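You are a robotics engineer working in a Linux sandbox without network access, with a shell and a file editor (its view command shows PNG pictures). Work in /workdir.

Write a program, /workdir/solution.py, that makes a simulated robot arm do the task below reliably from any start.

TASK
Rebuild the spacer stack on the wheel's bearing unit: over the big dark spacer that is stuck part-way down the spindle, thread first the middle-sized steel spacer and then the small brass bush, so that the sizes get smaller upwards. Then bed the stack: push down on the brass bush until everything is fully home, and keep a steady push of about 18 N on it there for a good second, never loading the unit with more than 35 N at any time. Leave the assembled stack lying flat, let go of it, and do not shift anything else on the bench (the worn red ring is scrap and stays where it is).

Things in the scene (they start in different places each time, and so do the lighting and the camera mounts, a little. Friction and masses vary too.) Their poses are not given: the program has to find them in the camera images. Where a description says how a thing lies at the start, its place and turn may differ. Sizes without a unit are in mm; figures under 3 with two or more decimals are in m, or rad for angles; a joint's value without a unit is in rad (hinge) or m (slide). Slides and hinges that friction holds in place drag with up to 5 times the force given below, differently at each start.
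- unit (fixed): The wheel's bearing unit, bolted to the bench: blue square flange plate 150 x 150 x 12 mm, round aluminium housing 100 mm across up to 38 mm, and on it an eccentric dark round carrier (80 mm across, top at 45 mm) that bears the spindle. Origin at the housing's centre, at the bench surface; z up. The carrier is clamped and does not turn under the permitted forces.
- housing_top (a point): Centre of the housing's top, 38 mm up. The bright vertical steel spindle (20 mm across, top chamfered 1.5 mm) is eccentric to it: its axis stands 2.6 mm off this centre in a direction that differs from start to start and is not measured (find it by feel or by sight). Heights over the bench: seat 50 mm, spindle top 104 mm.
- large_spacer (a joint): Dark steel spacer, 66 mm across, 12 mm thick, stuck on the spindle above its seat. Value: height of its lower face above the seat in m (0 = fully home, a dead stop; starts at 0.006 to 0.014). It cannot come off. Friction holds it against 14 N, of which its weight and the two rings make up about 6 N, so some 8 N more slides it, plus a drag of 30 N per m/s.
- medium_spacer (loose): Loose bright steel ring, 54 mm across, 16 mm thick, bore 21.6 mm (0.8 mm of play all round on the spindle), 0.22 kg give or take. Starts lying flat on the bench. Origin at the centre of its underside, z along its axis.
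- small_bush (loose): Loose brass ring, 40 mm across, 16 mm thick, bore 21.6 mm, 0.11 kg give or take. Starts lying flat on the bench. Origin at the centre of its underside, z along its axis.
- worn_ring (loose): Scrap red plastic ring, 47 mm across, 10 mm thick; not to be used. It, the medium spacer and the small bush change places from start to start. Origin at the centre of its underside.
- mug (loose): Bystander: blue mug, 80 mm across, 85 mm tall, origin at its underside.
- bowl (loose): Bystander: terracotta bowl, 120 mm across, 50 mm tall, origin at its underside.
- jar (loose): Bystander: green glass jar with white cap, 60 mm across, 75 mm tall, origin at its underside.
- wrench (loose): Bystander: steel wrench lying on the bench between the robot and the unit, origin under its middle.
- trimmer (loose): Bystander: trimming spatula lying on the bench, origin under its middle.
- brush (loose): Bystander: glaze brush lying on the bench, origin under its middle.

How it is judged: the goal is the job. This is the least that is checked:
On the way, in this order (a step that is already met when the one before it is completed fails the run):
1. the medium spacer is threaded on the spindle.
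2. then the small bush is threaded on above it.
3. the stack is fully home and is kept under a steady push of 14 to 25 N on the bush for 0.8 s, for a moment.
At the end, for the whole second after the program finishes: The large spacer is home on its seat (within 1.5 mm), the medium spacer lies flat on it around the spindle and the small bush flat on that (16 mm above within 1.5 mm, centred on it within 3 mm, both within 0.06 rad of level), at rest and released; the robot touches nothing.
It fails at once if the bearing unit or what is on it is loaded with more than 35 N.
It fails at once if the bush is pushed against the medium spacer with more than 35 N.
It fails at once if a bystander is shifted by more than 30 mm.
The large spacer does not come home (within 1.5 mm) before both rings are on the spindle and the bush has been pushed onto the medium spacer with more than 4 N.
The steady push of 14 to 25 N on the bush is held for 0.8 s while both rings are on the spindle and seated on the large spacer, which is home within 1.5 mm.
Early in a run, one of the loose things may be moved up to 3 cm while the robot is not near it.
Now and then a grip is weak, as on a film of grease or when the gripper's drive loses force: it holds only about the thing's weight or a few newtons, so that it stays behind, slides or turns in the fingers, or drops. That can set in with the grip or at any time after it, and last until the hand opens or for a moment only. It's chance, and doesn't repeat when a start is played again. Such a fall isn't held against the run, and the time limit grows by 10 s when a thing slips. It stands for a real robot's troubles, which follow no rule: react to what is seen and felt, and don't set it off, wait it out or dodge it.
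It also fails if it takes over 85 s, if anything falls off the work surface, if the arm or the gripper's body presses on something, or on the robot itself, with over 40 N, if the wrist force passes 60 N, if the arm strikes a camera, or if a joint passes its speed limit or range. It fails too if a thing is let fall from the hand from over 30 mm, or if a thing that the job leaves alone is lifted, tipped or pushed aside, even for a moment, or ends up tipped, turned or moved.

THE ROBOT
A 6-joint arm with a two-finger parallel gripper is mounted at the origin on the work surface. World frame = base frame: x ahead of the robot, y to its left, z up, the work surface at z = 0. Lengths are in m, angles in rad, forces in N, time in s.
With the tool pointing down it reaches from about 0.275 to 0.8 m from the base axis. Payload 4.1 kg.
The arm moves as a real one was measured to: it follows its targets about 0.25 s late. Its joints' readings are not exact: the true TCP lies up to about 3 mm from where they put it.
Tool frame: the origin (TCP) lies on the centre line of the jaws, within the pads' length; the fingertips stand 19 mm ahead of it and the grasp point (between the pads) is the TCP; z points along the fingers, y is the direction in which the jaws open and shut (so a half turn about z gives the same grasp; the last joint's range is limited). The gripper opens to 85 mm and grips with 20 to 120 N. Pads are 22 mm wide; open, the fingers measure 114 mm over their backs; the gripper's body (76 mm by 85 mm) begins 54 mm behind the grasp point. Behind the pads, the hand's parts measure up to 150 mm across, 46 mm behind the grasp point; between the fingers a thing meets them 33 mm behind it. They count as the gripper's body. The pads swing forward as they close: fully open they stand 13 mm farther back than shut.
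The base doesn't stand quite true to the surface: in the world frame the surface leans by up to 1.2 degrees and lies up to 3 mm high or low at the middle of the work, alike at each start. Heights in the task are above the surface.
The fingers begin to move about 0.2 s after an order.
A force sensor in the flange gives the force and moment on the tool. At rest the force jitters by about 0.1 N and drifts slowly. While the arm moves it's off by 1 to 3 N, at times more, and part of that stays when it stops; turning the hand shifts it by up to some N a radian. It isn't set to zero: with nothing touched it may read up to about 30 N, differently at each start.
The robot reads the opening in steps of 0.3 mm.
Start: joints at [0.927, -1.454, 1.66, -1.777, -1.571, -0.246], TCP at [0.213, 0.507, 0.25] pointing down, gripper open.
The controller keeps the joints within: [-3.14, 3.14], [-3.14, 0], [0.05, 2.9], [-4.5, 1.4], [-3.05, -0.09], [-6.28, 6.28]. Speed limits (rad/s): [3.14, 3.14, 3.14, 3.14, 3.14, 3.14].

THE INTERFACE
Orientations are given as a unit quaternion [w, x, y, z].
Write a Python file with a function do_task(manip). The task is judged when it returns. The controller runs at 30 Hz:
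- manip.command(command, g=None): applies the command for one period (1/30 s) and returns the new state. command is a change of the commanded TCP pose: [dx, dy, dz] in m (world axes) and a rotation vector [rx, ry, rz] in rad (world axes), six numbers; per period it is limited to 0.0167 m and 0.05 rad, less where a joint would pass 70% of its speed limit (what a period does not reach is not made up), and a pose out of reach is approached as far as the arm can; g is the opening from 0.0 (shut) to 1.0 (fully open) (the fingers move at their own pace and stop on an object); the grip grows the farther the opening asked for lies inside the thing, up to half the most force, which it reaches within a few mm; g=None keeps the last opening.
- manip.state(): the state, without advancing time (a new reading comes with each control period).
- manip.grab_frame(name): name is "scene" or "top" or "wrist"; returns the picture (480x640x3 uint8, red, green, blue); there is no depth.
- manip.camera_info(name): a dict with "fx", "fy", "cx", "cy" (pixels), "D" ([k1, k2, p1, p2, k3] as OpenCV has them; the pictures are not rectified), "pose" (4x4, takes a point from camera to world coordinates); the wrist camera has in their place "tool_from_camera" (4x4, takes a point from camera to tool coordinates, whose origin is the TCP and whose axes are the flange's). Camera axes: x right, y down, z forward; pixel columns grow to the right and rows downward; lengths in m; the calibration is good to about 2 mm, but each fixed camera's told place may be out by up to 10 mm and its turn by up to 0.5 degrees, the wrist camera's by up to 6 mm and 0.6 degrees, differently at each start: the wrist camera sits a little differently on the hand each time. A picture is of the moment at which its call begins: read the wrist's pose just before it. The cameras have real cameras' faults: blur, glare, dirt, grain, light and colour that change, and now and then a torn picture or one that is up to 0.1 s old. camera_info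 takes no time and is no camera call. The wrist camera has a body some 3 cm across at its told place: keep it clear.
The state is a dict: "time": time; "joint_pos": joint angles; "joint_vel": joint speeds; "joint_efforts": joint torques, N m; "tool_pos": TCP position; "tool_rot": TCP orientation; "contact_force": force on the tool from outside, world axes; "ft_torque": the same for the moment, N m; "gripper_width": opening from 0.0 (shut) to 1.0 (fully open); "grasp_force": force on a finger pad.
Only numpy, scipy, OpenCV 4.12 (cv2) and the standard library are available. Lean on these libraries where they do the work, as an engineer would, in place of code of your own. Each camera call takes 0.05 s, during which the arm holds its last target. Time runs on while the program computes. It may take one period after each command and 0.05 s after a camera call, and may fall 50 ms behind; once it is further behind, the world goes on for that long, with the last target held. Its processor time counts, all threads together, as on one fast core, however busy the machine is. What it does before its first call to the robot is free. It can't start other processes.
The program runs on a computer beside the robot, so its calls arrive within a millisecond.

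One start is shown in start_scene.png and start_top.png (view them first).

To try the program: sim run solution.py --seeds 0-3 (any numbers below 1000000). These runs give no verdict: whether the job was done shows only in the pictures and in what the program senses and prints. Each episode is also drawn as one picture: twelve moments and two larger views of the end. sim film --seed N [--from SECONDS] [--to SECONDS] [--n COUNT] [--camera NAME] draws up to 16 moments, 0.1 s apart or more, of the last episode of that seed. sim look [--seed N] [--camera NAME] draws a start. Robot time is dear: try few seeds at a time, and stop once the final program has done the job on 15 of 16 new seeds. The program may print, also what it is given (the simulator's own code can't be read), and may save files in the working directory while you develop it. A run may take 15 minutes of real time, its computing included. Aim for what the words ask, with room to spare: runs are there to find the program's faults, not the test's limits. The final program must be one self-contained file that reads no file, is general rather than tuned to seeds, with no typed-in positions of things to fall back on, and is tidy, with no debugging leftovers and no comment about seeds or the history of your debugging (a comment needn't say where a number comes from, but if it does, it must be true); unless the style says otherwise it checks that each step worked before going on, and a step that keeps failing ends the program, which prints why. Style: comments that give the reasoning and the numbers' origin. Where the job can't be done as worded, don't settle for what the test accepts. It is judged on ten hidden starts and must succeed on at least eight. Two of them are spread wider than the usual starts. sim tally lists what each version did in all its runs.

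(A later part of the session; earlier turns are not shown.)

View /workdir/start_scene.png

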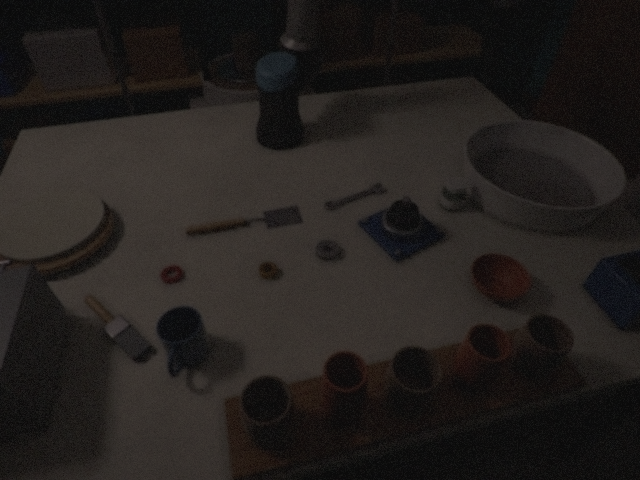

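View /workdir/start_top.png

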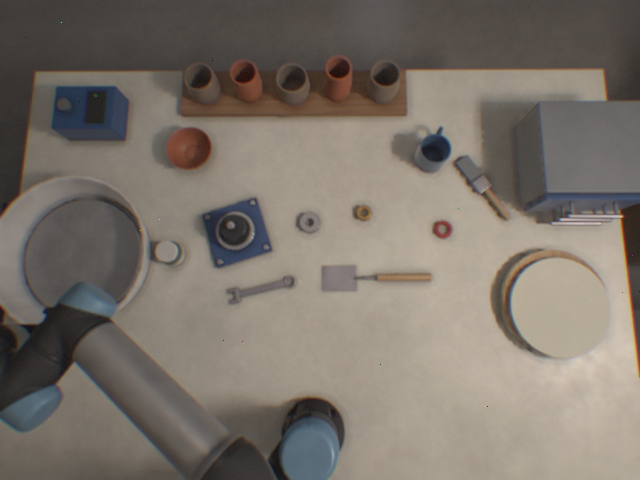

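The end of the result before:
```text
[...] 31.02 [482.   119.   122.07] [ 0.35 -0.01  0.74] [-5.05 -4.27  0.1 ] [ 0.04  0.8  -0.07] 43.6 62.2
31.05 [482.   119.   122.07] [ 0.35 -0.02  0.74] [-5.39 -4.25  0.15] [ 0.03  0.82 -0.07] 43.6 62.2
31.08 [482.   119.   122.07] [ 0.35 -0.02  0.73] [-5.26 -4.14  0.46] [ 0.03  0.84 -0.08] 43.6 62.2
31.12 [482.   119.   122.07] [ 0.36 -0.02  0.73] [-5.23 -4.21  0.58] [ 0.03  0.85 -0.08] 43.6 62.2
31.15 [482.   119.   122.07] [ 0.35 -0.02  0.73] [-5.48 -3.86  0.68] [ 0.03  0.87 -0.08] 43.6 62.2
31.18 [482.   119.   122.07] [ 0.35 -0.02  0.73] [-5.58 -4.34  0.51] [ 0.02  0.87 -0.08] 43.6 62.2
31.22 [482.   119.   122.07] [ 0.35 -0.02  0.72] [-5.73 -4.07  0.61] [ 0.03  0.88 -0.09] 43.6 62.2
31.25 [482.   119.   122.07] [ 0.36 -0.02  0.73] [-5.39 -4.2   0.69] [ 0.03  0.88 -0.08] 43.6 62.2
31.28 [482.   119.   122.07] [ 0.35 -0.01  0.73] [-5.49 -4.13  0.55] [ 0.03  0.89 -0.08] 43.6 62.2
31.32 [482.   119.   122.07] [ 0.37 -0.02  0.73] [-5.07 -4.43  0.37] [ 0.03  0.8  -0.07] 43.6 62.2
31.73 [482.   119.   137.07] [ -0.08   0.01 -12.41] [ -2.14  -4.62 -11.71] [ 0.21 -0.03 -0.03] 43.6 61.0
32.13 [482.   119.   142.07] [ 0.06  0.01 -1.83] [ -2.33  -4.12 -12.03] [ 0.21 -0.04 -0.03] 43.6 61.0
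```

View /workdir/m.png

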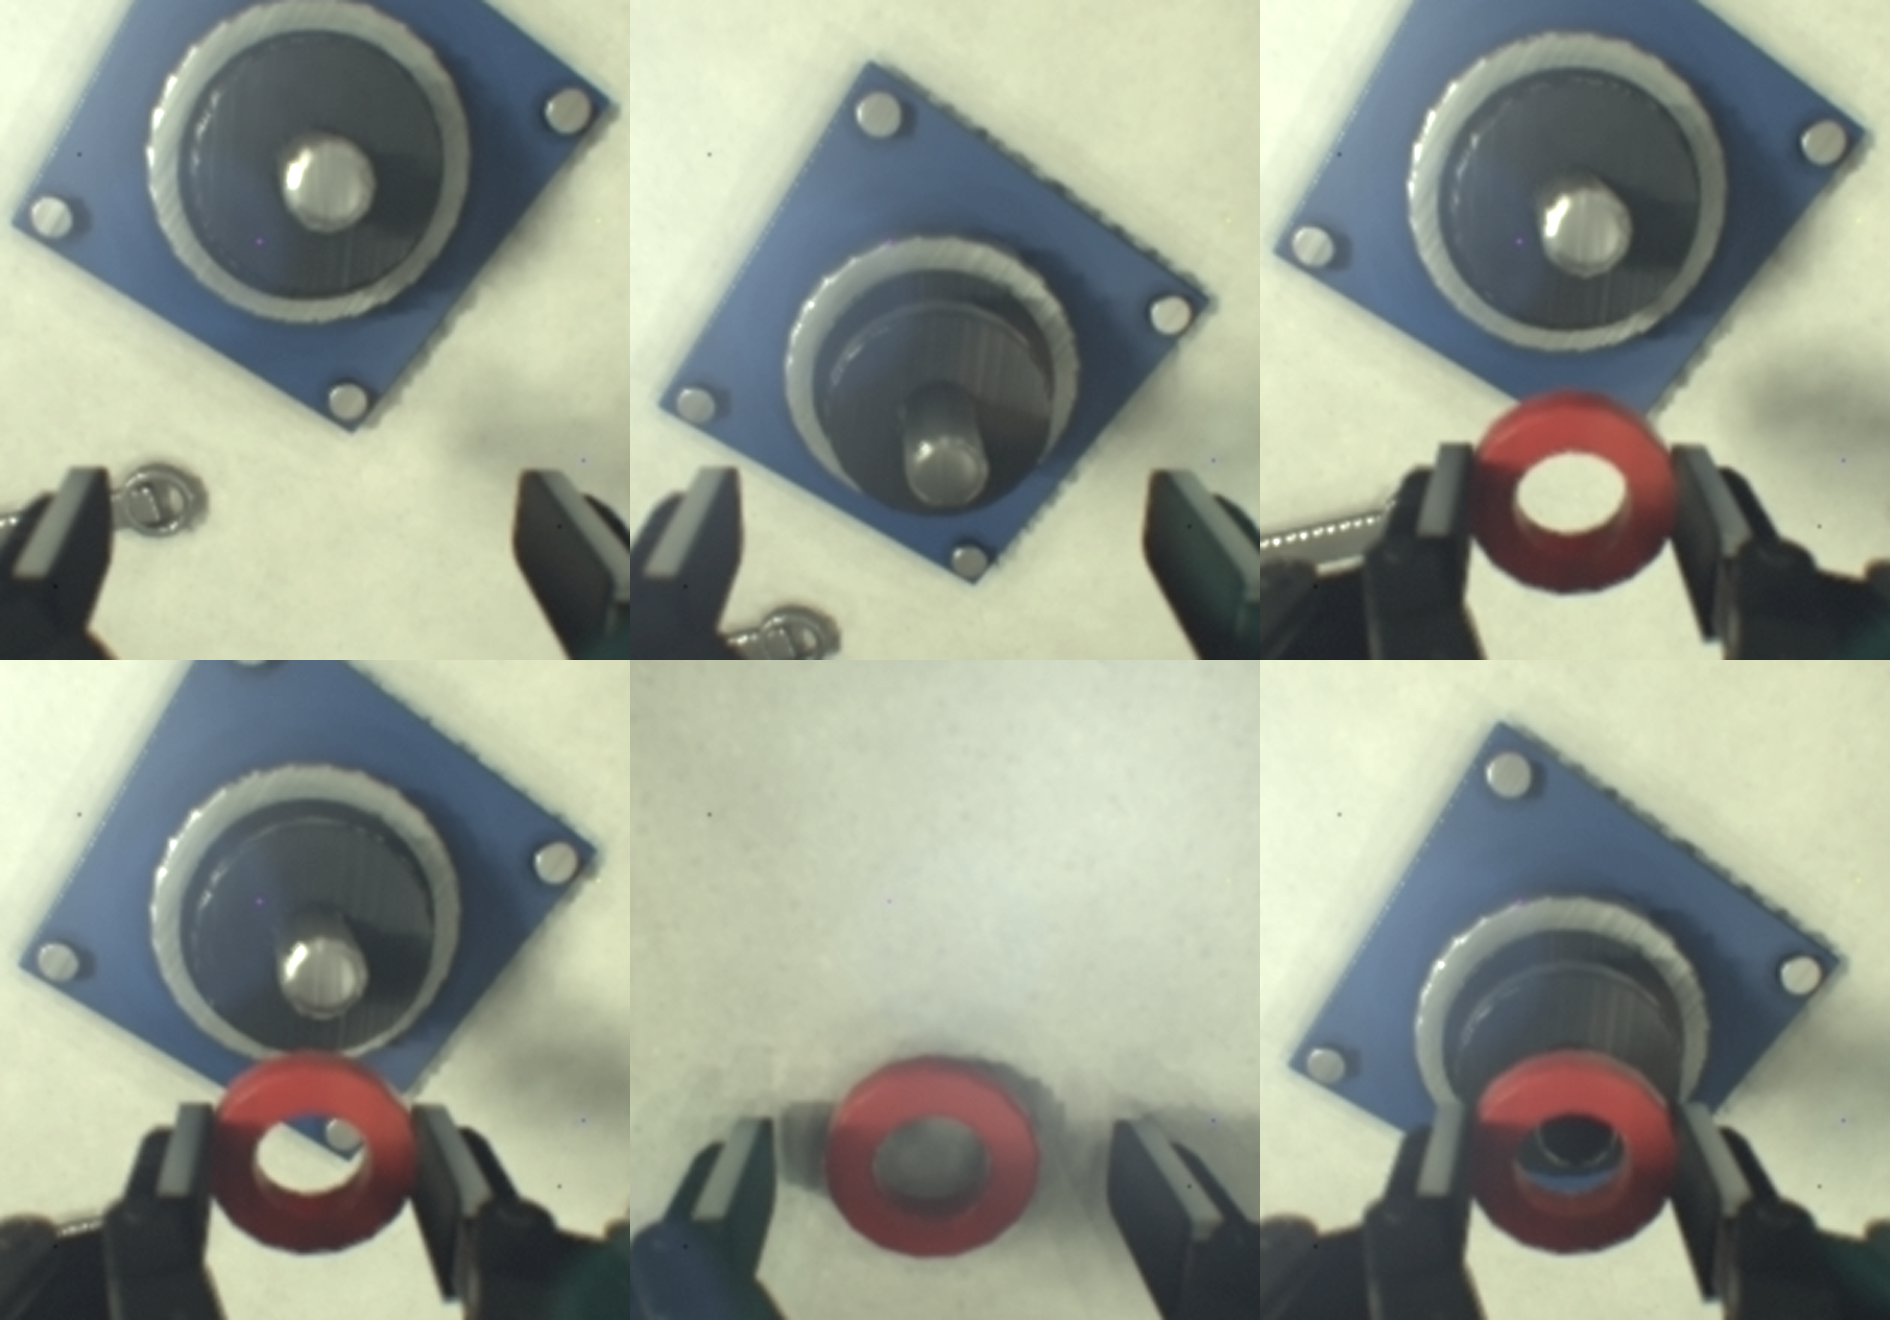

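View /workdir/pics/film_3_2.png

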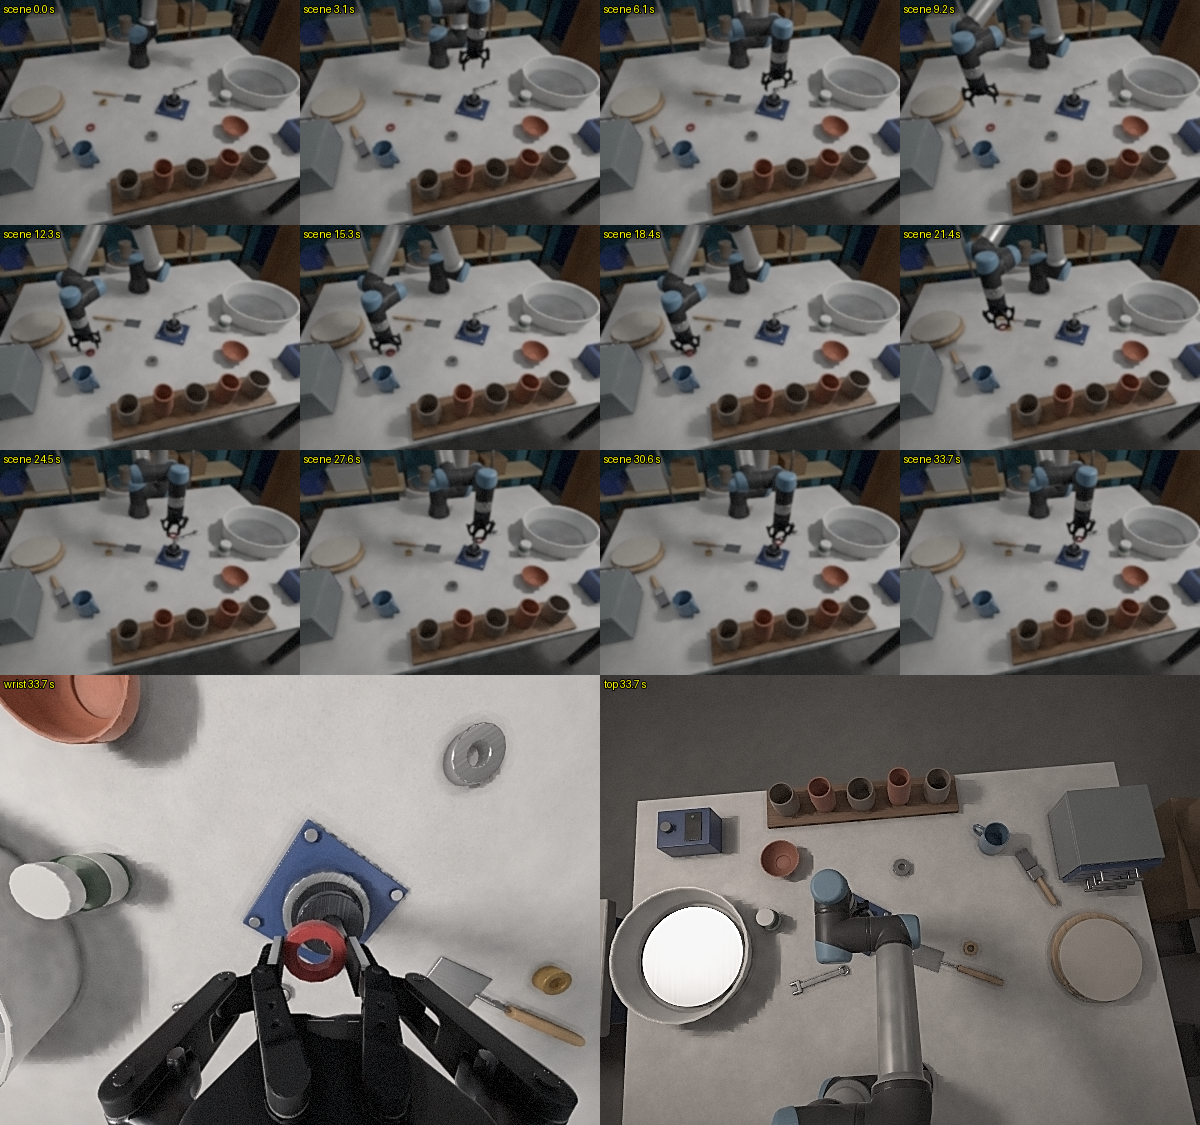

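```bash
cd /workdir; cat > solution.py <<'E'
"""Rebuild the spacer stack on the bearing unit and bed it.

1. The top camera finds the unit and the rings, good to a centimetre or two.
2. The wrist camera sees the unit from several poses. One fit gives both the spindle's place and
   the camera's true seat on the hand; a fingertip touch on the spindle fixes the height.
3. Each ring is measured on the bench, gripped, measured again in the hand, threaded with the
   hand yielding to side forces, and checked by sight. A lost ring is looked for and fetched again.
4. The fingertips straddle the spindle and press the bush home under force control.

Lengths are in m, angles in rad, forces in N. "Task" in a comment means the task's description.
"""
from collections import namedtuple

import cv2
import numpy as np
from scipy.optimize import least_squares
from scipy.spatial.transform import Rotation

# Sizes from the task; heights are above the bench.
Ring = namedtuple("Ring", "name radius colour")
SPACER = Ring("medium spacer", 0.027, "steel")
BUSH = Ring("small bush", 0.020, "brass")
THICK, BORE = 0.016, 0.0108                 # both rings: thickness and bore radius
HOUSING_R, HOUSING_Z = 0.050, 0.038
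CARRIER_R, CARRIER_Z = 0.040, 0.045
SPINDLE_R, SPINDLE_Z, CHAMFER = 0.010, 0.104, 0.0015
LARGE_TOP = 0.062                           # large spacer's top when home: seat 50 + 12 mm
STUCK_MAX = 0.014                           # it starts at most this far above home
FULL_OPENING = 0.085
DT = 1 / 30
LAG = 0.25                                  # the arm follows its target this late

TRAVEL_Z = 0.150        # TCP height at which a held ring clears the spindle by some 25 mm
TIP_GAP = 0.0025        # fingertips stay this far above a ring's underside
JAW_GAP = 0.006         # room on each side of a ring between the open pads
TOUCH = 2.5             # contact threshold; the force wanders by up to 1 N in slow moves
YIELD = 0.0002          # m/s per N. With the measured 16 N/mm and the lag, about critical damping
PUSH = 18.0
UP = np.array([0.0, 0.0, 1.0])


class Failure(Exception):
    """The job cannot go on."""


class Retry(Exception):
    """This try at a ring went wrong; look again and repeat it."""


def report(arm, text):
    print(f"[{arm.state['time']:5.1f} s] {text}")


# ---------------------------------------------------------------- arm

def hand_down(yaw):
    """Fingers down, with the camera's side of the hand facing the direction yaw."""
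    return Rotation.from_euler("xz", [np.pi, yaw])


def heading(yaw):
    return np.array([np.cos(yaw), np.sin(yaw), 0.0])


def at_height(point, z):
    return np.array([point[0], point[1], z])


def tip_reach(opening):
    """How far the fingertips stand ahead of the TCP.

    The pads swing on an arc, taken to be of a 57.5 mm link that stands upright at 11 mm opening.
    That gives the task's 19 mm when shut and 13 mm less when open, and agreed with touches
    on the bench to about 0.5 mm.
    """
    return np.sqrt(0.0575 ** 2 - (opening / 2 - 0.0055) ** 2) - 0.0382


class Arm:
    """Keeps the commanded pose, since the controller takes only changes of it."""

    def __init__(self, manip):
        self.manip = manip
        self.state = manip.state()
        self.target = self.pos.copy()
        self.rot = Rotation.from_quat(self.state["tool_rot"], scalar_first=True)
        self.bias = np.zeros(3)
        self.held = None

    @property
    def pos(self):
        return np.asarray(self.state["tool_pos"])

    @property
    def force(self):
        return self.state["contact_force"] - self.bias

    @property
    def opening(self):
        return self.state["gripper_width"] * FULL_OPENING

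    def step(self, target=None, rot=None, opening=None):
        """One control period. Raises Retry the moment a held ring has left the pads."""
        target = self.target if target is None else np.array(target)
        rot = self.rot if rot is None else rot
        change = np.r_[target - self.target, (rot * self.rot.inv()).as_rotvec()]
        grip = None if opening is None else opening / FULL_OPENING
        self.state = self.manip.command(change, grip)
        self.target, self.rot = target, rot
        # A firm grip reads up to 4 mm under the ring's size; empty pads close to 10 mm under it.
        if self.held and self.opening < 2 * self.held.radius - 0.008:
            self.held = None
            raise Retry("it slipped out of the fingers")

    def wait(self, seconds, opening=None):
        for _ in range(round(seconds / DT)):
            self.step(opening=opening)

    def settle(self):
        for _ in range(45):
            if (np.linalg.norm(self.pos - self.target) < 0.0003
                    and np.abs(self.state["joint_vel"]).max() < 0.015):
                return
            self.step()

    def tare(self):
        """The sensor's offset changes with every move, so it is zeroed before each contact."""
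        readings = []
        for _ in range(5):
            self.step()
            readings.append(self.state["contact_force"])
        self.bias = np.mean(readings, axis=0)

    def move(self, goal, yaw=None, speed=0.4, opening=None, guard=None, settle=True):
        """Straight move with a cosine speed profile. Returns False if stopped by the guard force.

        0.4 m/s and 1.3 rad/s are under the controller's limits (0.5 m/s, 1.5 rad/s), which must
        not be reached, because what it cuts off is not made up.
        """
        start, rot = self.target, self.rot
        turn = np.zeros(3) if yaw is None else (hand_down(yaw) * rot.inv()).as_rotvec()
        length = np.linalg.norm(goal - start)
        seconds = max(np.pi / 2 * max(length / speed, np.linalg.norm(turn) / 1.3),
                      np.sqrt(length / 0.3), 0.15)      # the root keeps to 1.5 m/s^2
        count = int(np.ceil(seconds / DT))
        for i in range(1, count + 1):
            share = (1 - np.cos(np.pi * i / count)) / 2
            self.step(start + share * (goal - start), Rotation.from_rotvec(share * turn) * rot,
                      opening)
            if guard and np.linalg.norm(self.force) > guard:
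                self.back_off()
                return False
        if settle:
            self.settle()
        return True

    def rise(self, z=TRAVEL_Z, speed=0.25):
        if self.target[2] < z:
            self.move(at_height(self.target, z), speed=speed, settle=False)

    def back_off(self, lift=0.0005):
        """The target runs ahead of the arm; pulling it back at once keeps the force peak low."""
        goal = self.pos + lift * UP
        for _ in range(4):
            self.step(self.target + np.clip(goal - self.target, -0.008, 0.008))

    def feel_down(self, floor, speed, slow=None, compliant=False):
        """Lower the TCP to the height floor. Returns the height of first contact, or None.

        With slow = (height, speed), it has slowed to that speed by that height. A compliant hand
        gives way to side forces, so that a ring follows the spindle.
        """
        for _ in range(round(12 / DT)):
            force = self.force
            if force[2] > TOUCH:
                height = self.pos[2]
                self.back_off()
                return height
            if self.pos[2] < floor + 0.0004:
                return None
            rate = speed
            if slow:    # judged by the target, which leads the arm by LAG
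                rate = np.clip(slow[1] + (self.target[2] - slow[0]) / LAG, slow[1], speed)
            target = self.target - rate * DT * UP
            target[2] = max(target[2], floor)
            if compliant:
                target[:2] += YIELD * DT * side_force(force)
            self.step(target)
        raise Failure("the arm does not follow its target")


def side_force(force):
    """The horizontal force, less a 0.7 N dead band for the sensor's wander."""
    size = np.linalg.norm(force[:2])
    return force[:2] * max(0.0, 1 - 0.7 / max(size, 1e-6))


# ---------------------------------------------------------------- pictures

def pose_matrix(rot, pos):
    matrix = np.eye(4)
    matrix[:3, :3], matrix[:3, 3] = rot.as_matrix(), pos
    return matrix


class View:
    """A picture taken at rest. The median of three frames drops torn ones and calms the grain."""

    def __init__(self, arm, camera, mount=None):
        self.info = arm.manip.camera_info(camera)
        frames = [arm.manip.grab_frame(camera) for _ in range(3)]
        state = arm.manip.state()
        low, high = np.minimum(*frames[:2]), np.maximum(*frames[:2])
        self.image = np.clip(frames[2], low, high).astype(np.float32)
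        self.tool = pose_matrix(Rotation.from_quat(state["tool_rot"], scalar_first=True),
                                state["tool_pos"])
        self.pose = np.asarray(self.info["pose"]) if mount is None else self.tool @ mount

    @property
    def eye(self):
        return self.pose[:3, 3]

    def project(self, points):
        local = (points - self.eye) @ self.pose[:3, :3]
        x, y = local[..., 0] / local[..., 2], local[..., 1] / local[..., 2]
        k1, k2, p1, p2, k3 = self.info["D"]
        r2 = x * x + y * y
        gain = 1 + r2 * (k1 + r2 * (k2 + r2 * k3))
        u = x * gain + 2 * p1 * x * y + p2 * (r2 + 2 * x * x)
        v = y * gain + 2 * p2 * x * y + p1 * (r2 + 2 * y * y)
        return np.stack([u * self.info["fx"] + self.info["cx"],
                         v * self.info["fy"] + self.info["cy"]], axis=-1)

    def sample(self, pixels):
        return cv2.remap(self.image, pixels.astype(np.float32), None, cv2.INTER_CUBIC,
                         borderMode=cv2.BORDER_REPLICATE).clip(0, 255)


class Plan:
    """A view redrawn on a level plane, so that circles at that height have their true size."""

    def __init__(self, view, centre, half, cell):
        self.cell = cell
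        steps = [np.arange(-h, h + cell / 2, cell) for h in np.broadcast_to(half, 2)]
        dx, dy = np.meshgrid(*steps)
        self.points = np.stack([dx, dy, np.zeros_like(dx)], axis=-1) + centre
        self.image = view.sample(view.project(self.points))
        # Logarithms turn changes of lighting into offsets; the 10 quiets the grain in the dark.
        self.log = np.log(cv2.GaussianBlur(self.image, (0, 0), 0.9) + 10)
        gx, gy = (cv2.Sobel(self.log, cv2.CV_32F, *d, scale=1 / 8) for d in ((1, 0), (0, 1)))
        energy = (gx * gx + gy * gy).sum(axis=2)
        scale = energy + 6 * np.median(energy) + 1e-4       # the median is the bare bench's grain
        self.edges = energy / scale
        # Doubled edge angles do not care which side is brighter, which varies for bright steel.
        self.cos2 = (gx * gx - gy * gy).sum(axis=2) / scale
        self.sin2 = (2 * gx * gy).sum(axis=2) / scale
        # Colour is judged against the bench round about, which cancels the light's colour.
        small = cv2.resize(self.image, None, fx=cell / 0.008, fy=cell / 0.008,
                           interpolation=cv2.INTER_AREA).astype(np.uint8)
        bench = cv2.resize(cv2.medianBlur(small, 31), dx.shape[::-1]).astype(np.float32)
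        self.tint = self.log - np.log(bench + 10)

    def _polar(self, radius):
        n = int(radius / self.cell) + 3
        y, x = np.mgrid[-n:n + 1, -n:n + 1]
        return np.hypot(x, y) * self.cell, np.arctan2(y, x)

    def circle(self, radius):
        """For each cell, how fully (0 to 1) a circle about it is lined with edges."""
        distance, angle = self._polar(radius)
        weight = np.exp(-0.5 * ((distance - radius) / (0.8 * self.cell)) ** 2)
        weight /= weight.sum()
        return np.maximum(cv2.filter2D(self.cos2, -1, weight * np.cos(2 * angle))
                          + cv2.filter2D(self.sin2, -1, weight * np.sin(2 * angle)), 0)

    def colours(self, inner, outer):
        """Mean log ratios red/green and green/blue over an annulus about each cell."""
        distance, _ = self._polar(outer)
        band = ((distance >= inner) & (distance <= outer)).astype(np.float32)
        mean = cv2.filter2D(self.tint, -1, band / band.sum())
        return mean[..., 0] - mean[..., 1], mean[..., 1] - mean[..., 2]

    def distance_to(self, point):
        return np.linalg.norm(self.points[..., :2] - point[:2], axis=-1)

    def peaks(self, score, least, count=1):
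        found = []
        while len(found) < count and score.max() > least:
            found.append(self.points[np.unravel_index(score.argmax(), score.shape)].copy())
            score = score * (self.distance_to(found[-1]) > 0.025)
        return found


def spot_unit(view, centre, half, cell):
    """The housing's centre: two nested circles with the blue flange round them."""
    plan = Plan(view, at_height(centre, (HOUSING_Z + CARRIER_Z) / 2), half, cell)
    red_green, green_blue = plan.colours(0.055, 0.070)
    blueness = np.clip(-(red_green + green_blue) / 0.3, 0, 1)
    found = plan.peaks(np.sqrt(plan.circle(HOUSING_R) * plan.circle(CARRIER_R)) * blueness, 0.15)
    if not found:
        raise Failure("the bearing unit is not to be seen")
    return found[0]


def spot_ring(view, ring, centre, half, cell, spindle, count):
    """Likely places of the ring's top face at the height of centre, best first."""
    plan = Plan(view, centre, half, cell)
    red_green, green_blue = plan.colours(BORE + 0.002, ring.radius - 0.003)
    # Seen from the top camera in 48 starts, (red/green, green/blue) was near (0, -0.03) for
    # steel, (0.17, 0.38) for brass and (0.65, -0.03) for the scrap ring.
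    if ring.colour == "brass":
        right_colour = green_blue > np.maximum(0.12, 0.8 * red_green)
    else:
        right_colour = (np.abs(red_green) < 0.17) & (np.abs(green_blue + 0.05) < 0.2)
    # The visible hole is a little smaller than the bore, as the bore's wall shows.
    score = np.sqrt(plan.circle(ring.radius) * plan.circle(BORE - 0.0008)) * right_colour
    if spindle is not None:     # the spindle in the large spacer looks much like a steel ring
        score *= plan.distance_to(spindle) > HOUSING_R + 0.01
    return plan.peaks(score, 0.25, count)


# ---------------------------------------------------------------- fitting circles to edges

ANGLES = np.linspace(0, 2 * np.pi, 48, endpoint=False)
RADIAL = np.stack([np.cos(ANGLES), np.sin(ANGLES), 0 * ANGLES], axis=-1)
TANGENT = np.cross(UP, RADIAL)


def find_edges(view, points, tangents, reach):
    """The strongest edge within reach (pixels) across the outline at each model point.

    Returns the edges' pixels, the outline's normals, and weights that fall to 0 for faint edges.
    """
    pixels = view.project(points)
    along = view.project(points + 1e-4 * tangents) - pixels
    along /= np.linalg.norm(along, axis=1, keepdims=True)
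    normals = along[:, ::-1] * [1, -1]
    offsets = np.arange(-reach - 1, reach + 1.01, 0.125)
    across = pixels[:, None] + offsets[:, None] * normals[:, None]
    profile = sum(view.sample(across + shift * along[:, None]) for shift in (-1, 0, 1)) / 3
    slope = np.linalg.norm(profile[:, 12:] - profile[:, :-12], axis=2)      # over 1.5 pixels
    offsets = offsets[7:-7]
    inner = slope[:, 1:-1]
    crests = inner * ((inner >= slope[:, :-2]) & (inner > slope[:, 2:]))
    best = (crests * np.exp(-0.5 * (offsets / reach) ** 2)).argmax(axis=1)
    contrast = crests[np.arange(len(best)), best] / (profile.mean(axis=(1, 2)) + 10)
    return pixels + offsets[best, None] * normals, normals, contrast / (contrast + 0.08)


def fit_outline(views, outline, start, spread, reaches):
    """Adjust parameters until outline(parameters, view) lies on the edges in all views.

    outline returns points, tangents and which points are visible. spread is how far each
    parameter is expected to lie from start. Returns the parameters and the share of the
    outline that has an edge on it.
    """
    start, spread = np.asarray(start, float), np.asarray(spread, float)
    scaled = np.zeros(len(start))

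    def match(reach):
        matches = []
        for view in views:
            points, tangents, seen = outline(start + scaled * spread, view)
            matches.append((view, seen, *find_edges(view, points[seen], tangents[seen], reach)))
        return matches

    def misses(values, matches):
        parts = []
        for view, seen, edges, normals, _ in matches:
            points = outline(start + values * spread, view)[0][seen]
            parts.append(((view.project(points) - edges) * normals).sum(axis=1))
        return np.concatenate(parts)

    for reach in reaches:
        matches = match(reach)
        strength = np.concatenate([m[-1] for m in matches])
        # Edges far off the model (shadows, glare) count for less: Cauchy weights.
        weights = strength / np.sqrt(1 + (misses(scaled, matches) / (0.4 * reach)) ** 2)
        scaled = least_squares(lambda v: np.r_[weights * misses(v, matches), v], scaled,
                               method="lm", max_nfev=2 * len(start) + 3).x
    on_edge = np.exp(-0.5 * (misses(scaled, matches) / 0.7) ** 2)
    return start + scaled * spread, float(np.mean(strength * on_edge))


def ring_axis(pose):
    """A ring's pose is its underside's centre and its tilts about world x and y."""
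    return Rotation.from_rotvec([pose[3], pose[4], 0.0])


def ring_outline(ring):
    """Both rims of the top face, and the parts of the lower rims that the camera can see."""
    local = np.concatenate([radius * RADIAL + z * UP for z in (THICK, 0.0)
                            for radius in (ring.radius, BORE)])
    tangents = np.tile(TANGENT, (4, 1))

    def outline(pose, view):
        turn = ring_axis(pose).as_matrix()
        eye = (view.eye - pose[:3]) @ turn
        outer_wall = RADIAL @ eye > ring.radius + 0.1 * eye[2]
        at_top = BORE * RADIAL + (eye - BORE * RADIAL) * THICK / eye[2]
        through_bore = np.linalg.norm(at_top[:, :2], axis=1) < BORE - 0.002
        seen = np.r_[np.ones(2 * len(RADIAL), bool), outer_wall, through_bore]
        return local @ turn.T + pose[:3], tangents @ turn.T, seen

    return outline


def fit_ring(views, ring, starts, tilt=0.01):
    """The best of the fits from several starting poses, with its quality."""
    spread = [0.005, 0.005, 0.005, tilt, tilt]
    fits = [fit_outline(views, ring_outline(ring), start, spread, (4, 2.5, 1.5, 1.5))
            for start in starts]
    return max(fits, key=lambda fit: fit[1])


def unit_outline(spindle, housing, view):
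    """Rims of the housing, the carrier and the spindle's tip; spindle is the centre of its top."""
    bench = spindle[2] - SPINDLE_Z
    tip = spindle - CHAMFER * UP
    points = np.concatenate([at_height(housing, bench + HOUSING_Z) + HOUSING_R * RADIAL,
                             at_height(spindle, bench + CARRIER_Z) + CARRIER_R * RADIAL,
                             tip + SPINDLE_R * RADIAL])
    # Where the camera sees a wall under a rim, the rim is not the outline and is left out.
    seen = np.concatenate([RADIAL @ (view.eye - at_height(housing, 0)) < HOUSING_R,
                           RADIAL @ (view.eye - spindle) < CARRIER_R,
                           RADIAL @ (view.eye - spindle) < SPINDLE_R])
    return points, np.tile(TANGENT, (3, 1)), seen
E
cat > dv.py <<'E'
import numpy as np, cv2, pickle, solution as S
from scipy.spatial.transform import Rotation as R
np.set_printoptions(precision=2,suppress=True,linewidth=200)
def mk(ci,T,s,ims):
    v=S.View.__new__(S.View); v.info=ci; v.image=np.median(ims,0).astype(np.float32); v.pose=T
    v.tool=S.pose_matrix(R.from_quat(s['tool_rot'],scalar_first=True),s['tool_pos']); return v
def draw(v,pts,half=70,k=4):
    uv=v.project(pts); c=np.round((uv.min(0)+uv.max(0))/2).astype(int)
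    im=cv2.getRectSubPix(v.image,(2*half+1,2*half+1),(float(c[0]),float(c[1])))
    im=(im*230/np.percentile(im,98)).clip(0,255).astype(np.uint8)[...,::-1]
    im=cv2.resize(im,None,fx=k,fy=k,interpolation=cv2.INTER_CUBIC)
    for p in (uv-c+half+.5)*k-.5: cv2.circle(im,tuple(int(x) for x in np.round(p*8)),8,(0,255,0),-1,cv2.LINE_AA,3)
    return im
def sheet(ims,n,f='m.png'):
    ims=list(ims)
    while len(ims)%n: ims.append(ims[0]*0)
    cv2.imwrite(f,np.vstack([np.hstack(ims[i:i+n]) for i in range(0,len(ims),n)]))
E
cat > t2.py <<'E'
from dv import *
import time
log,pics=pickle.load(open('d/p1.pkl','rb'))
V={p[0]:mk(*p[1:]) for p in pics}
u=S.spot_unit(V['top'],np.array([.55,0,0]),(.3,.5),.002); print(u)
out=[]
for k in ('u_far','u_above','h60','h40','u_on'):
    v=V[k]; t=time.time(); h=S.spot_unit(v,u,.12,.001)
    def ol(p,v):
        a=S.unit_outline(p[:3],p[3:5],v); b=S.unit_outline(np.r_[p[5:7],p[2]],p[3:5],v)
        a[0][48:96]=b[0][48:96]; return a
    p,q=S.fit_outline([v],ol,[*h[:2],.104,*h[:2],*h[:2]],[.005]*7,(6,4,2.5,1.5,1.5))
    print(k,h*1e3,p*1e3,(p[:2]-p[3:5])*1e3,(p[5:7]-p[3:5])*1e3,q,time.time()-t)
    a=ol(p,v); out.append(draw(v,a[0][a[2]]))
sheet(out,3)
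E
python3 t2.py
```

View /workdir/m.png

```text
[0.48 0.1  0.04]
u_far [470.   96.   41.5] [471.88  95.78 102.42 469.76  96.22 469.63  95.95] [ 2.12 -0.44] [-0.13 -0.26] 0.7817439962374839 0.05252647399902344
u_above [470.   96.   41.5] [471.39  95.75 103.09 469.58  96.44 469.46  96.17] [ 1.81 -0.69] [-0.12 -0.27] 0.7540235460506396 0.04961133003234863
h60 [470.   96.   41.5] [471.13  96.02 103.23 469.59  96.64 469.27  96.3 ] [ 1.54 -0.62] [-0.32 -0.33] 0.7660682793813312 0.04712057113647461
h40 [470.   97.   41.5] [470.43  96.26 102.76 469.2   96.98 468.03  96.34] [ 1.23 -0.72] [-1.17 -0.64] 0.6719127535938328 0.047428131103515625
u_on [470.   98.   41.5] [469.44  96.79 102.8  468.8   97.54 465.87  96.81] [ 0.64 -0.75] [-2.93 -0.73] 0.5688269556097059 0.04638242721557617
```

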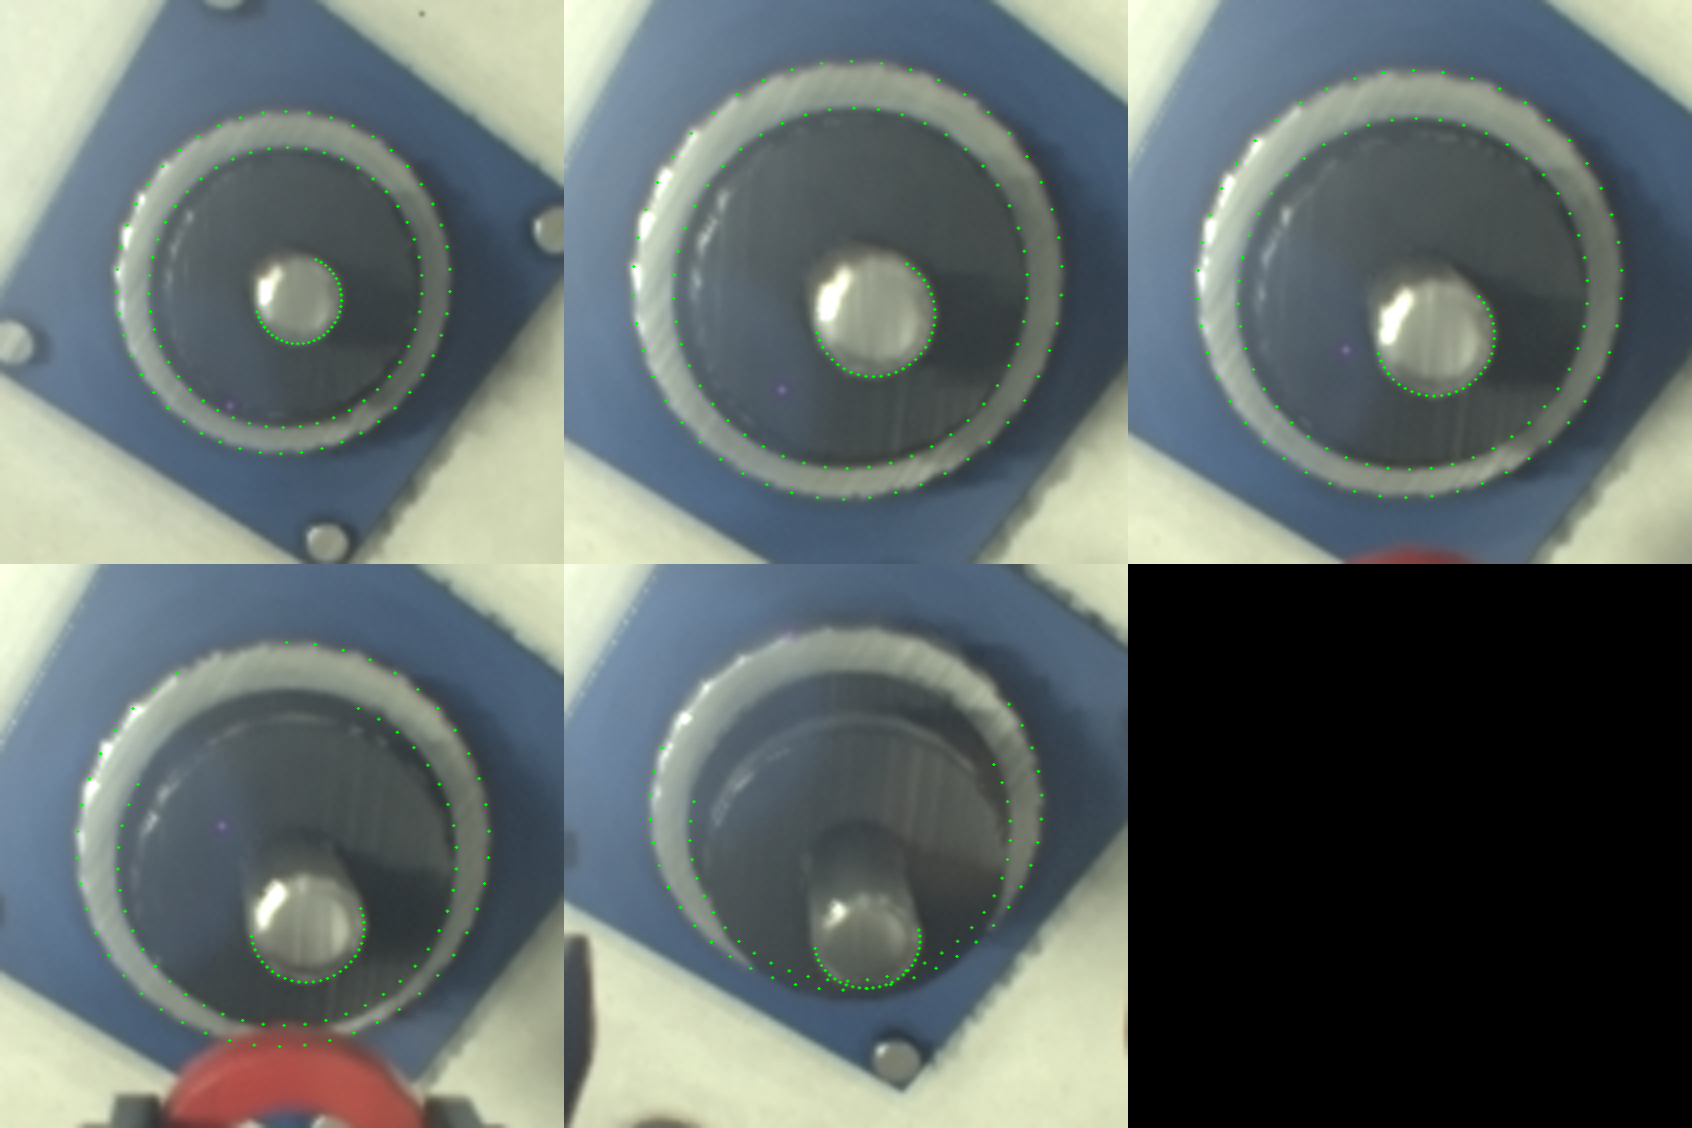

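```bash
cd /workdir; python3 - <<'E'
s=open('solution.py').read()
s=s[:s.index('def unit_outline')]
s=s.replace("LARGE_TOP = 0.062                           # large spacer's top when home: seat 50 + 12 mm","LARGE_R, LARGE_TOP = 0.033, 0.062           # large spacer; its top when home is 50 + 12 mm up")
s+='''def unit_outline(spindle, housing, eye):
    """Rims of the housing, the carrier and the spindle's tip; spindle is the centre of its top."""
    bench = spindle[2] - SPINDLE_Z
    rims = [(at_height(housing, bench + HOUSING_Z), HOUSING_R),
            (at_height(housing, bench + CARRIER_Z), CARRIER_R),
            (spindle - CHAMFER * UP, SPINDLE_R)]
    points = np.concatenate([centre + radius * RADIAL for centre, radius in rims])
    # Where the camera sees a wall under a rim, the rim is not the outline and is left out.
    seen = np.concatenate([RADIAL @ (eye - centre) < radius for centre, radius in rims])
    # So is whatever the large spacer may hide.
    depth = bench + LARGE_TOP + STUCK_MAX - points[:, 2:]
    crossing = points + (eye - points) * depth / (eye[2] - points[:, 2:])
    hidden = np.linalg.norm(crossing[:, :2] - spindle[:2], axis=1) < LARGE_R + 0.001
    return points, np.tile(TANGENT, (3, 1)), seen & ~(hidden & (depth[:, 0] > 0))


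def fit_unit(views, told_mount, spindle, housing):
    """Fit the spindle, the housing and the camera's mount to wrist views of the unit.

    The mount's height along the hand cannot be told from the unit's height, and stays as told.
    """
    def mount(values):
        return pose_matrix(Rotation.from_rotvec(values[7:]), [*values[5:7], 0.0]) @ told_mount

    def outline(values, view):
        view.pose = view.tool @ mount(values)
        return unit_outline(values[:3], values[3:5], view.eye)

    # The mount's spreads are about half of the task's bounds of 6 mm and 0.6 degrees.
    values, quality = fit_outline(views, outline, np.r_[spindle, housing[:2], np.zeros(5)],
                                  [0.01] * 5 + [0.003] * 2 + [0.005] * 3, (8, 5, 3, 2, 1.5, 1.5))
    return values[:3], values[3:5], mount(values), quality


def grasp_yaw(view, ring, top):
    """The turn of the hand that keeps it farthest from the ring's neighbours.

    The view is from straight above the ring, so whatever stands near leans outwards in it and
    its foot shows where it really is.
    """
    plan = Plan(view, top - 0.012 * UP, 0.13, 0.0015)
    red_green = plan.tint[..., 0] - plan.tint[..., 1]
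    green_blue = plan.tint[..., 1] - plan.tint[..., 2]
    coloured = np.clip(np.hypot(red_green, green_blue) / 0.15 - 0.7, 0, 1)
    # Grey tools show only by their edges; so do shadows, hence the smaller weight.
    clutter = (coloured + 0.4 * plan.edges ** 2) * (plan.distance_to(top) > ring.radius + 0.005)
    # The only tall things that stand among the rings are blue: the mug and the unit.
    tall = coloured * (red_green + green_blue < -0.1)
    offsets = plan.points - top

    def nearness(yaw, half_width, half_span):
        """1 under a rectangle about the ring, fading over a few mm outside it."""
        outside = np.hypot(np.maximum(np.abs(offsets @ heading(yaw)) - half_width, 0),
                           np.maximum(np.abs(offsets @ heading(yaw + np.pi / 2)) - half_span, 0))
        return np.exp(-outside / 0.006)

    def cost(yaw):
        # Task: a finger is 14.5 mm thick, and the knuckles measure 150 mm across.
        fingers = nearness(yaw, 0.013, ring.radius + JAW_GAP + 0.0145)
        knuckles = nearness(yaw, 0.020, 0.075)
        return (clutter * fingers).sum() + 3 * (tall * knuckles).sum() + 2 * abs(yaw)

    return min(np.radians(np.arange(-90, 90, 10)), key=cost)


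# ---------------------------------------------------------------- the job

class Job:
    def __init__(self, manip):
        self.arm = Arm(manip)
        self.mount = np.array(manip.camera_info("wrist")["tool_from_camera"])
        self.spindle = None         # centre of the spindle's top, as the arm's readings have it
        self.hints = {}             # ring -> places where it may lie, best first

    @property
    def bench(self):
        return self.spindle[2] - SPINDLE_Z

    def look(self):
        self.arm.settle()
        return View(self.arm, "wrist", self.mount)

    def look_down_on(self, point, z, yaw=0.0, opening=None):
        """A view with the wrist camera straight above the point and the TCP at height z."""
        self.arm.move(at_height(point - hand_down(yaw).apply(self.mount[:3, 3]), z), yaw,
                      opening=opening)
        return self.look()

    def overview(self, rings):
        """Search the bench in front of the robot with the top camera; returns the unit's place."""
        view = View(self.arm, "top")
        centre, half = np.array([0.52, 0.0, THICK]), (0.28, 0.5)
        unit = spot_unit(view, centre, half, 0.002) if self.spindle is None else self.spindle
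        for ring in rings:
            self.hints[ring] = spot_ring(view, ring, centre, half, 0.002, unit, 3)
        return unit

    def survey(self, unit):
        """Find the spindle and calibrate the wrist camera on the unit."""
        arm, told = self.arm, self.mount
        # A view with the hand turned shows the camera's offset from the hand's axis, ...
        views = [self.look_down_on(unit, 0.20, yaw=1.3)]
        housing = spot_unit(views[0], unit, 0.11, 0.001)
        spindle, housing, _, _ = fit_unit(views, told, at_height(housing, SPINDLE_Z), housing)
        # ... and views shifted along a line, lower down, show how it is turned.
        for shift in (-0.03, 0.0, 0.03):
            views.append(self.look_down_on(spindle + shift * heading(0), spindle[2] + 0.038,
                                           opening=0.0))
            if shift:
                spindle, housing, self.mount, quality = fit_unit(views, told, spindle, housing)
        if quality < 0.35:
            raise Failure("the wrist camera cannot make out the spindle")

        # The camera's height may be 6 mm out, so the shut fingertips feel for the spindle's top.
        expected = spindle[2] + tip_reach(0.0)
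        arm.move(at_height(spindle, expected + 0.011))
        arm.tare()
        touched = arm.feel_down(expected - 0.011, 0.007)
        if touched is None:
            raise Failure("the fingertips did not find the spindle where it was seen")
        self.spindle = spindle + (touched - expected) * UP
        self.mount[2, 3] -= touched - expected
        report(arm, f"spindle top at {np.round(1e3 * self.spindle, 1)} mm, fit {quality:.2f}")

    def find_near(self, ring, place):
        """Look for the ring round about a place. Returns its pose and the view, or None."""
        self.arm.rise()
        view = self.look_down_on(place, TRAVEL_Z, opening=2 * (ring.radius + JAW_GAP))
        centre = at_height(place, self.bench + THICK)
        for top in spot_ring(view, ring, centre, 0.13, 0.001, self.spindle, 2):
            if np.linalg.norm(top - centre) > 0.04:
                view = self.look_down_on(top, TRAVEL_Z)
            pose, quality = fit_ring([view], ring, [np.r_[top - THICK * UP, 0, 0]])
            if quality > 0.3:
                return pose, view
        return None

    def locate(self, ring):
        """Try the places known for the ring, then ask the top camera anew."""
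        for afresh in (False, True):
            if afresh:      # folded in and swung aside, the arm hides none of the search area
                self.arm.rise(0.2)
                self.arm.move(np.array([0.25, 0.35, 0.25]), 0.0)
                self.overview([ring])
            for place in self.hints[ring]:
                found = self.find_near(ring, place)
                if found:
                    return found
        raise Failure(f"the {ring.name} is nowhere to be seen")

    def pick(self, ring):
        """Grip the ring; returns the TCP's height over the ring's underside."""
        arm = self.arm
        pose, above = self.locate(ring)
        self.hints[ring] = [pose[:3]]
        yaw = grasp_yaw(above, ring, pose[:3] + THICK * UP)
        # The pads swing forward as they close, so the height is set for the closed grip.
        height = TIP_GAP + tip_reach(2 * ring.radius - 0.003)
        arm.move(at_height(pose, TRAVEL_Z), yaw, settle=False)
        arm.move(pose[:3] + (height + 0.025) * UP)
        # A second, slanting view gives the ring's height by triangulation.
        pose, quality = fit_ring([above, self.look()], ring, [pose])
        report(arm, f"{ring.name} at {np.round(1e3 * pose[:3], 1)} mm, fit {quality:.2f}, "
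                    f"hand turned {np.degrees(yaw):.0f} deg")
        if quality < 0.3:
            raise Retry("the close view does not agree with the first")
        arm.move(at_height(pose, arm.target[2]), settle=False)
        arm.tare()
        if arm.feel_down(pose[2] + height, 0.02) is not None:
            raise Retry("the fingers met something on the way down")
        arm.wait(0.6, opening=2 * ring.radius - 0.010)
        if abs(arm.opening - 2 * ring.radius + 0.002) > 0.005:
            raise Retry(f"the grip measures {1e3 * arm.opening:.0f} mm")
        arm.held = ring
        return height

    def measure_in_hand(self, ring, height):
        """The held ring's pose; it may have slid or turned in the pads."""
        view = self.look()
        start = np.r_[self.arm.pos - height * UP, 0, 0]
        pose, quality = fit_ring([view], ring, [start], tilt=0.03)
        report(self.arm, f"in the hand: {np.round(1e3 * (pose - start), 1)}, fit {quality:.2f}")
        return pose

    def enter(self, start):
        """Ease the ring over the spindle's tip from the TCP place start, 3 mm above it."""
        arm = self.arm
        arm.move(start)
        arm.tare()
        pressing = 0.0
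        while arm.pos[2] > start[2] - 0.0075:
            force, target = arm.force, arm.target.copy()
            if force[2] > TOUCH:
                # The servo is a spring of 16 N/mm, so a target 0.35 mm ahead presses with 6 N.
                target[2] = arm.pos[2] - 0.00035
                pressing += DT
            else:
                target[2] -= 0.005 * DT
            target[:2] += 2 * YIELD * DT * side_force(force)
            arm.step(target)
            if pressing > 2.0 or pressing > 0.5 and arm.pos[2] > start[2] - 0.0035:
                return False
        return True

    def thread(self, ring, height, rest):
        """Carry the held ring to the spindle and set it down; rest is its height when home."""
        arm = self.arm
        arm.rise()
        arm.move(self.spindle + (height + 0.014) * UP, 0.0)
        grip = self.measure_in_hand(ring, height)[:3] - arm.pos
        start = self.spindle + 0.003 * UP - grip
        # Play and chamfer catch 2.3 mm of error; should that not do, feel round the first try.
        for offset in [np.zeros(3), *(0.003 * RADIAL[::8])]:
            if self.enter(start + offset):
                break
            report(arm, "the ring stands on the spindle's tip; trying beside")
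            arm.move(at_height(arm.target, start[2]), settle=False)
        else:
            raise Retry("the bore does not find the spindle")
        # A slow landing, so that the large spacer is not driven home before its time.
        home = self.bench + rest - grip[2]
        landed = arm.feel_down(home, 0.02, slow=(home + STUCK_MAX + 0.002, 0.005), compliant=True)
        report(arm, f"{ring.name} set down {1e3 * ((landed or home) - home):.1f} mm above home")
        self.release(ring)

    def release(self, ring):
        self.arm.held = None
        self.arm.wait(0.5, opening=2 * (ring.radius + JAW_GAP))

    def stack_height(self, ring, rest):
        """How far above home the ring lies on the spindle, by sight; None if it is not there."""
        self.arm.rise(self.spindle[2] + 0.035)
        view = self.look()
        starts = [np.r_[at_height(self.spindle, self.bench + rest + gap), 0, 0]
                  for gap in (0.006, 0.013)]
        pose, quality = fit_ring([view], ring, starts)
        gap = pose[2] - self.bench - rest
        off = np.linalg.norm(pose[:2] - self.spindle[:2])
        report(self.arm, f"seen {1e3 * gap:.1f} above home, {1e3 * off:.1f} off, fit {quality:.2f}")
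        return gap

    def fit_on(self, ring, rest):
        height = self.pick(ring)
        self.thread(ring, height, rest)
        return self.stack_height(ring, rest)

    def press(self):
        """Push the stack home with a fingertip on the bush on either side of the spindle."""
        arm = self.arm
        opening = 0.025     # 2.5 mm clear of the spindle, and 7.5 mm of each tip on the bush
        home = self.bench + LARGE_TOP + 2 * THICK + tip_reach(opening)
        arm.move(at_height(self.spindle, home + STUCK_MAX + 0.005), 0.0, opening=opening)
        arm.tare()
        steady, wanted = 0.0, PUSH
        for _ in range(round(18 / DT)):
            force, gap = arm.force, arm.pos[2] - home
            rate = YIELD * (wanted - force[2])
            if gap > 0.003:
                rate *= 2
            arm.step(arm.target + DT * np.r_[YIELD * side_force(force), -rate])
            steady = steady + DT if gap < 0.0012 and abs(force[2] - PUSH) < 2 else 0.0
            if steady > 1.5:
                break
        else:
            raise Failure(f"the stack stays {1e3 * gap:.1f} mm above home")
        report(arm, f"held {force[2]:.1f} N, {1e3 * gap:.1f} mm from the height of home")
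        arm.rise(speed=0.1)
        arm.settle()

    def run(self):
        self.survey(self.overview([SPACER, BUSH]))
        self.fit_on(SPACER, LARGE_TOP)
        self.fit_on(BUSH, LARGE_TOP + THICK)
        self.press()


def do_task(manip):
    job = Job(manip)
    try:
        job.run()
    except Failure as reason:
        report(job.arm, f"giving up: {reason}")
'''
open('solution.py','w').write(s)
E
cat > harness.py <<'E'

# ---- dev harness
import pickle as _pk, traceback as _tb, time as _tm
_do=do_task
_V=[];_L=[];_T=[]
_vi=View.__init__
def _init(self,arm,camera,mount=None):
    _vi(self,arm,camera,mount); _V.append(dict(t=arm.state['time'],info=self.info,image=self.image.astype(np.uint8),tool=self.tool,pose=self.pose.copy(),cam=camera,held=arm.held and arm.held.name))
View.__init__=_init
_st=Arm.step
def _step(self,*a,**k):
    try: _st(self,*a,**k)
    finally: _L.append(np.r_[self.state['time'],self.target,self.pos,self.force,self.state['ft_torque'],self.opening,self.state['grasp_force']])
Arm.step=_step
_ji=Job.__init__; _J=[]
def _jinit(self,m): _ji(self,m); _J.append(self)
Job.__init__=_jinit
#HOOK
def do_task(m):
    try: _do(m)
    except Exception: print(_tb.format_exc())
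    finally:
        j=_J[0]; name=f"/workdir/d/r_{int(_tm.time()*10)%10**7}.pkl"; print(name, 'mount',np.round(1e3*(j.mount-m.camera_info('wrist')['tool_from_camera'])[:3,3],1))
        _pk.dump(dict(V=_V,L=np.array(_L),spindle=j.spindle,mount=j.mount),open(name,'wb'))
E
cat solution.py harness.py > dev.py; sim run dev.py --seeds 2
```

```text
seed 2: ran (70.96 s, 0.68 s of it while the program computed)
  peaks (forces smoothed over 0.04 s; joint_speed as a share of its limit): {'wrist_N': 18.87, 'joint_speed': 0.63}
  printed:
    [ 10.8 s] spindle top at [477.1  99.2 104.9] mm, fit 0.74
    [ 16.0 s] medium spacer at [ 6.41e+02 -4.72e+01 -4.00e-01] mm, fit 0.43, hand turned -90 deg
    [ 21.9 s] in the hand: [-1.6  0.4 -1.2 -9.  24.2], fit 0.47
    [ 27.9 s] medium spacer set down 11.2 mm above home
    [ 29.4 s] seen 9.1 above home, 2.0 off, fit 0.48
    [ 35.2 s] small bush at [ 366.  -231.4   -1.2] mm, fit 0.49, hand turned 80 deg
    [ 41.2 s] in the hand: [ -1.6   0.3  -2.9 -14.9  12.1], fit 0.49
    [ 45.4 s] the ring stands on the spindle's tip; trying beside
    [ 49.4 s] the ring stands on the spindle's tip; trying beside
    [ 53.4 s] the ring stands on the spindle's tip; trying beside
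    [ 59.4 s] small bush set down 10.6 mm above home
    [ 60.8 s] seen 11.3 above home, 1.2 off, fit 0.46
    [ 68.5 s] held 17.9 N, -0.2 mm from the height of home
    /workdir/d/r_2204998.pkl mount [ 5.  -2.8 -2.2]
seed 2 drawn, picture: /workdir/pics/film_4_2.png
1 run
```

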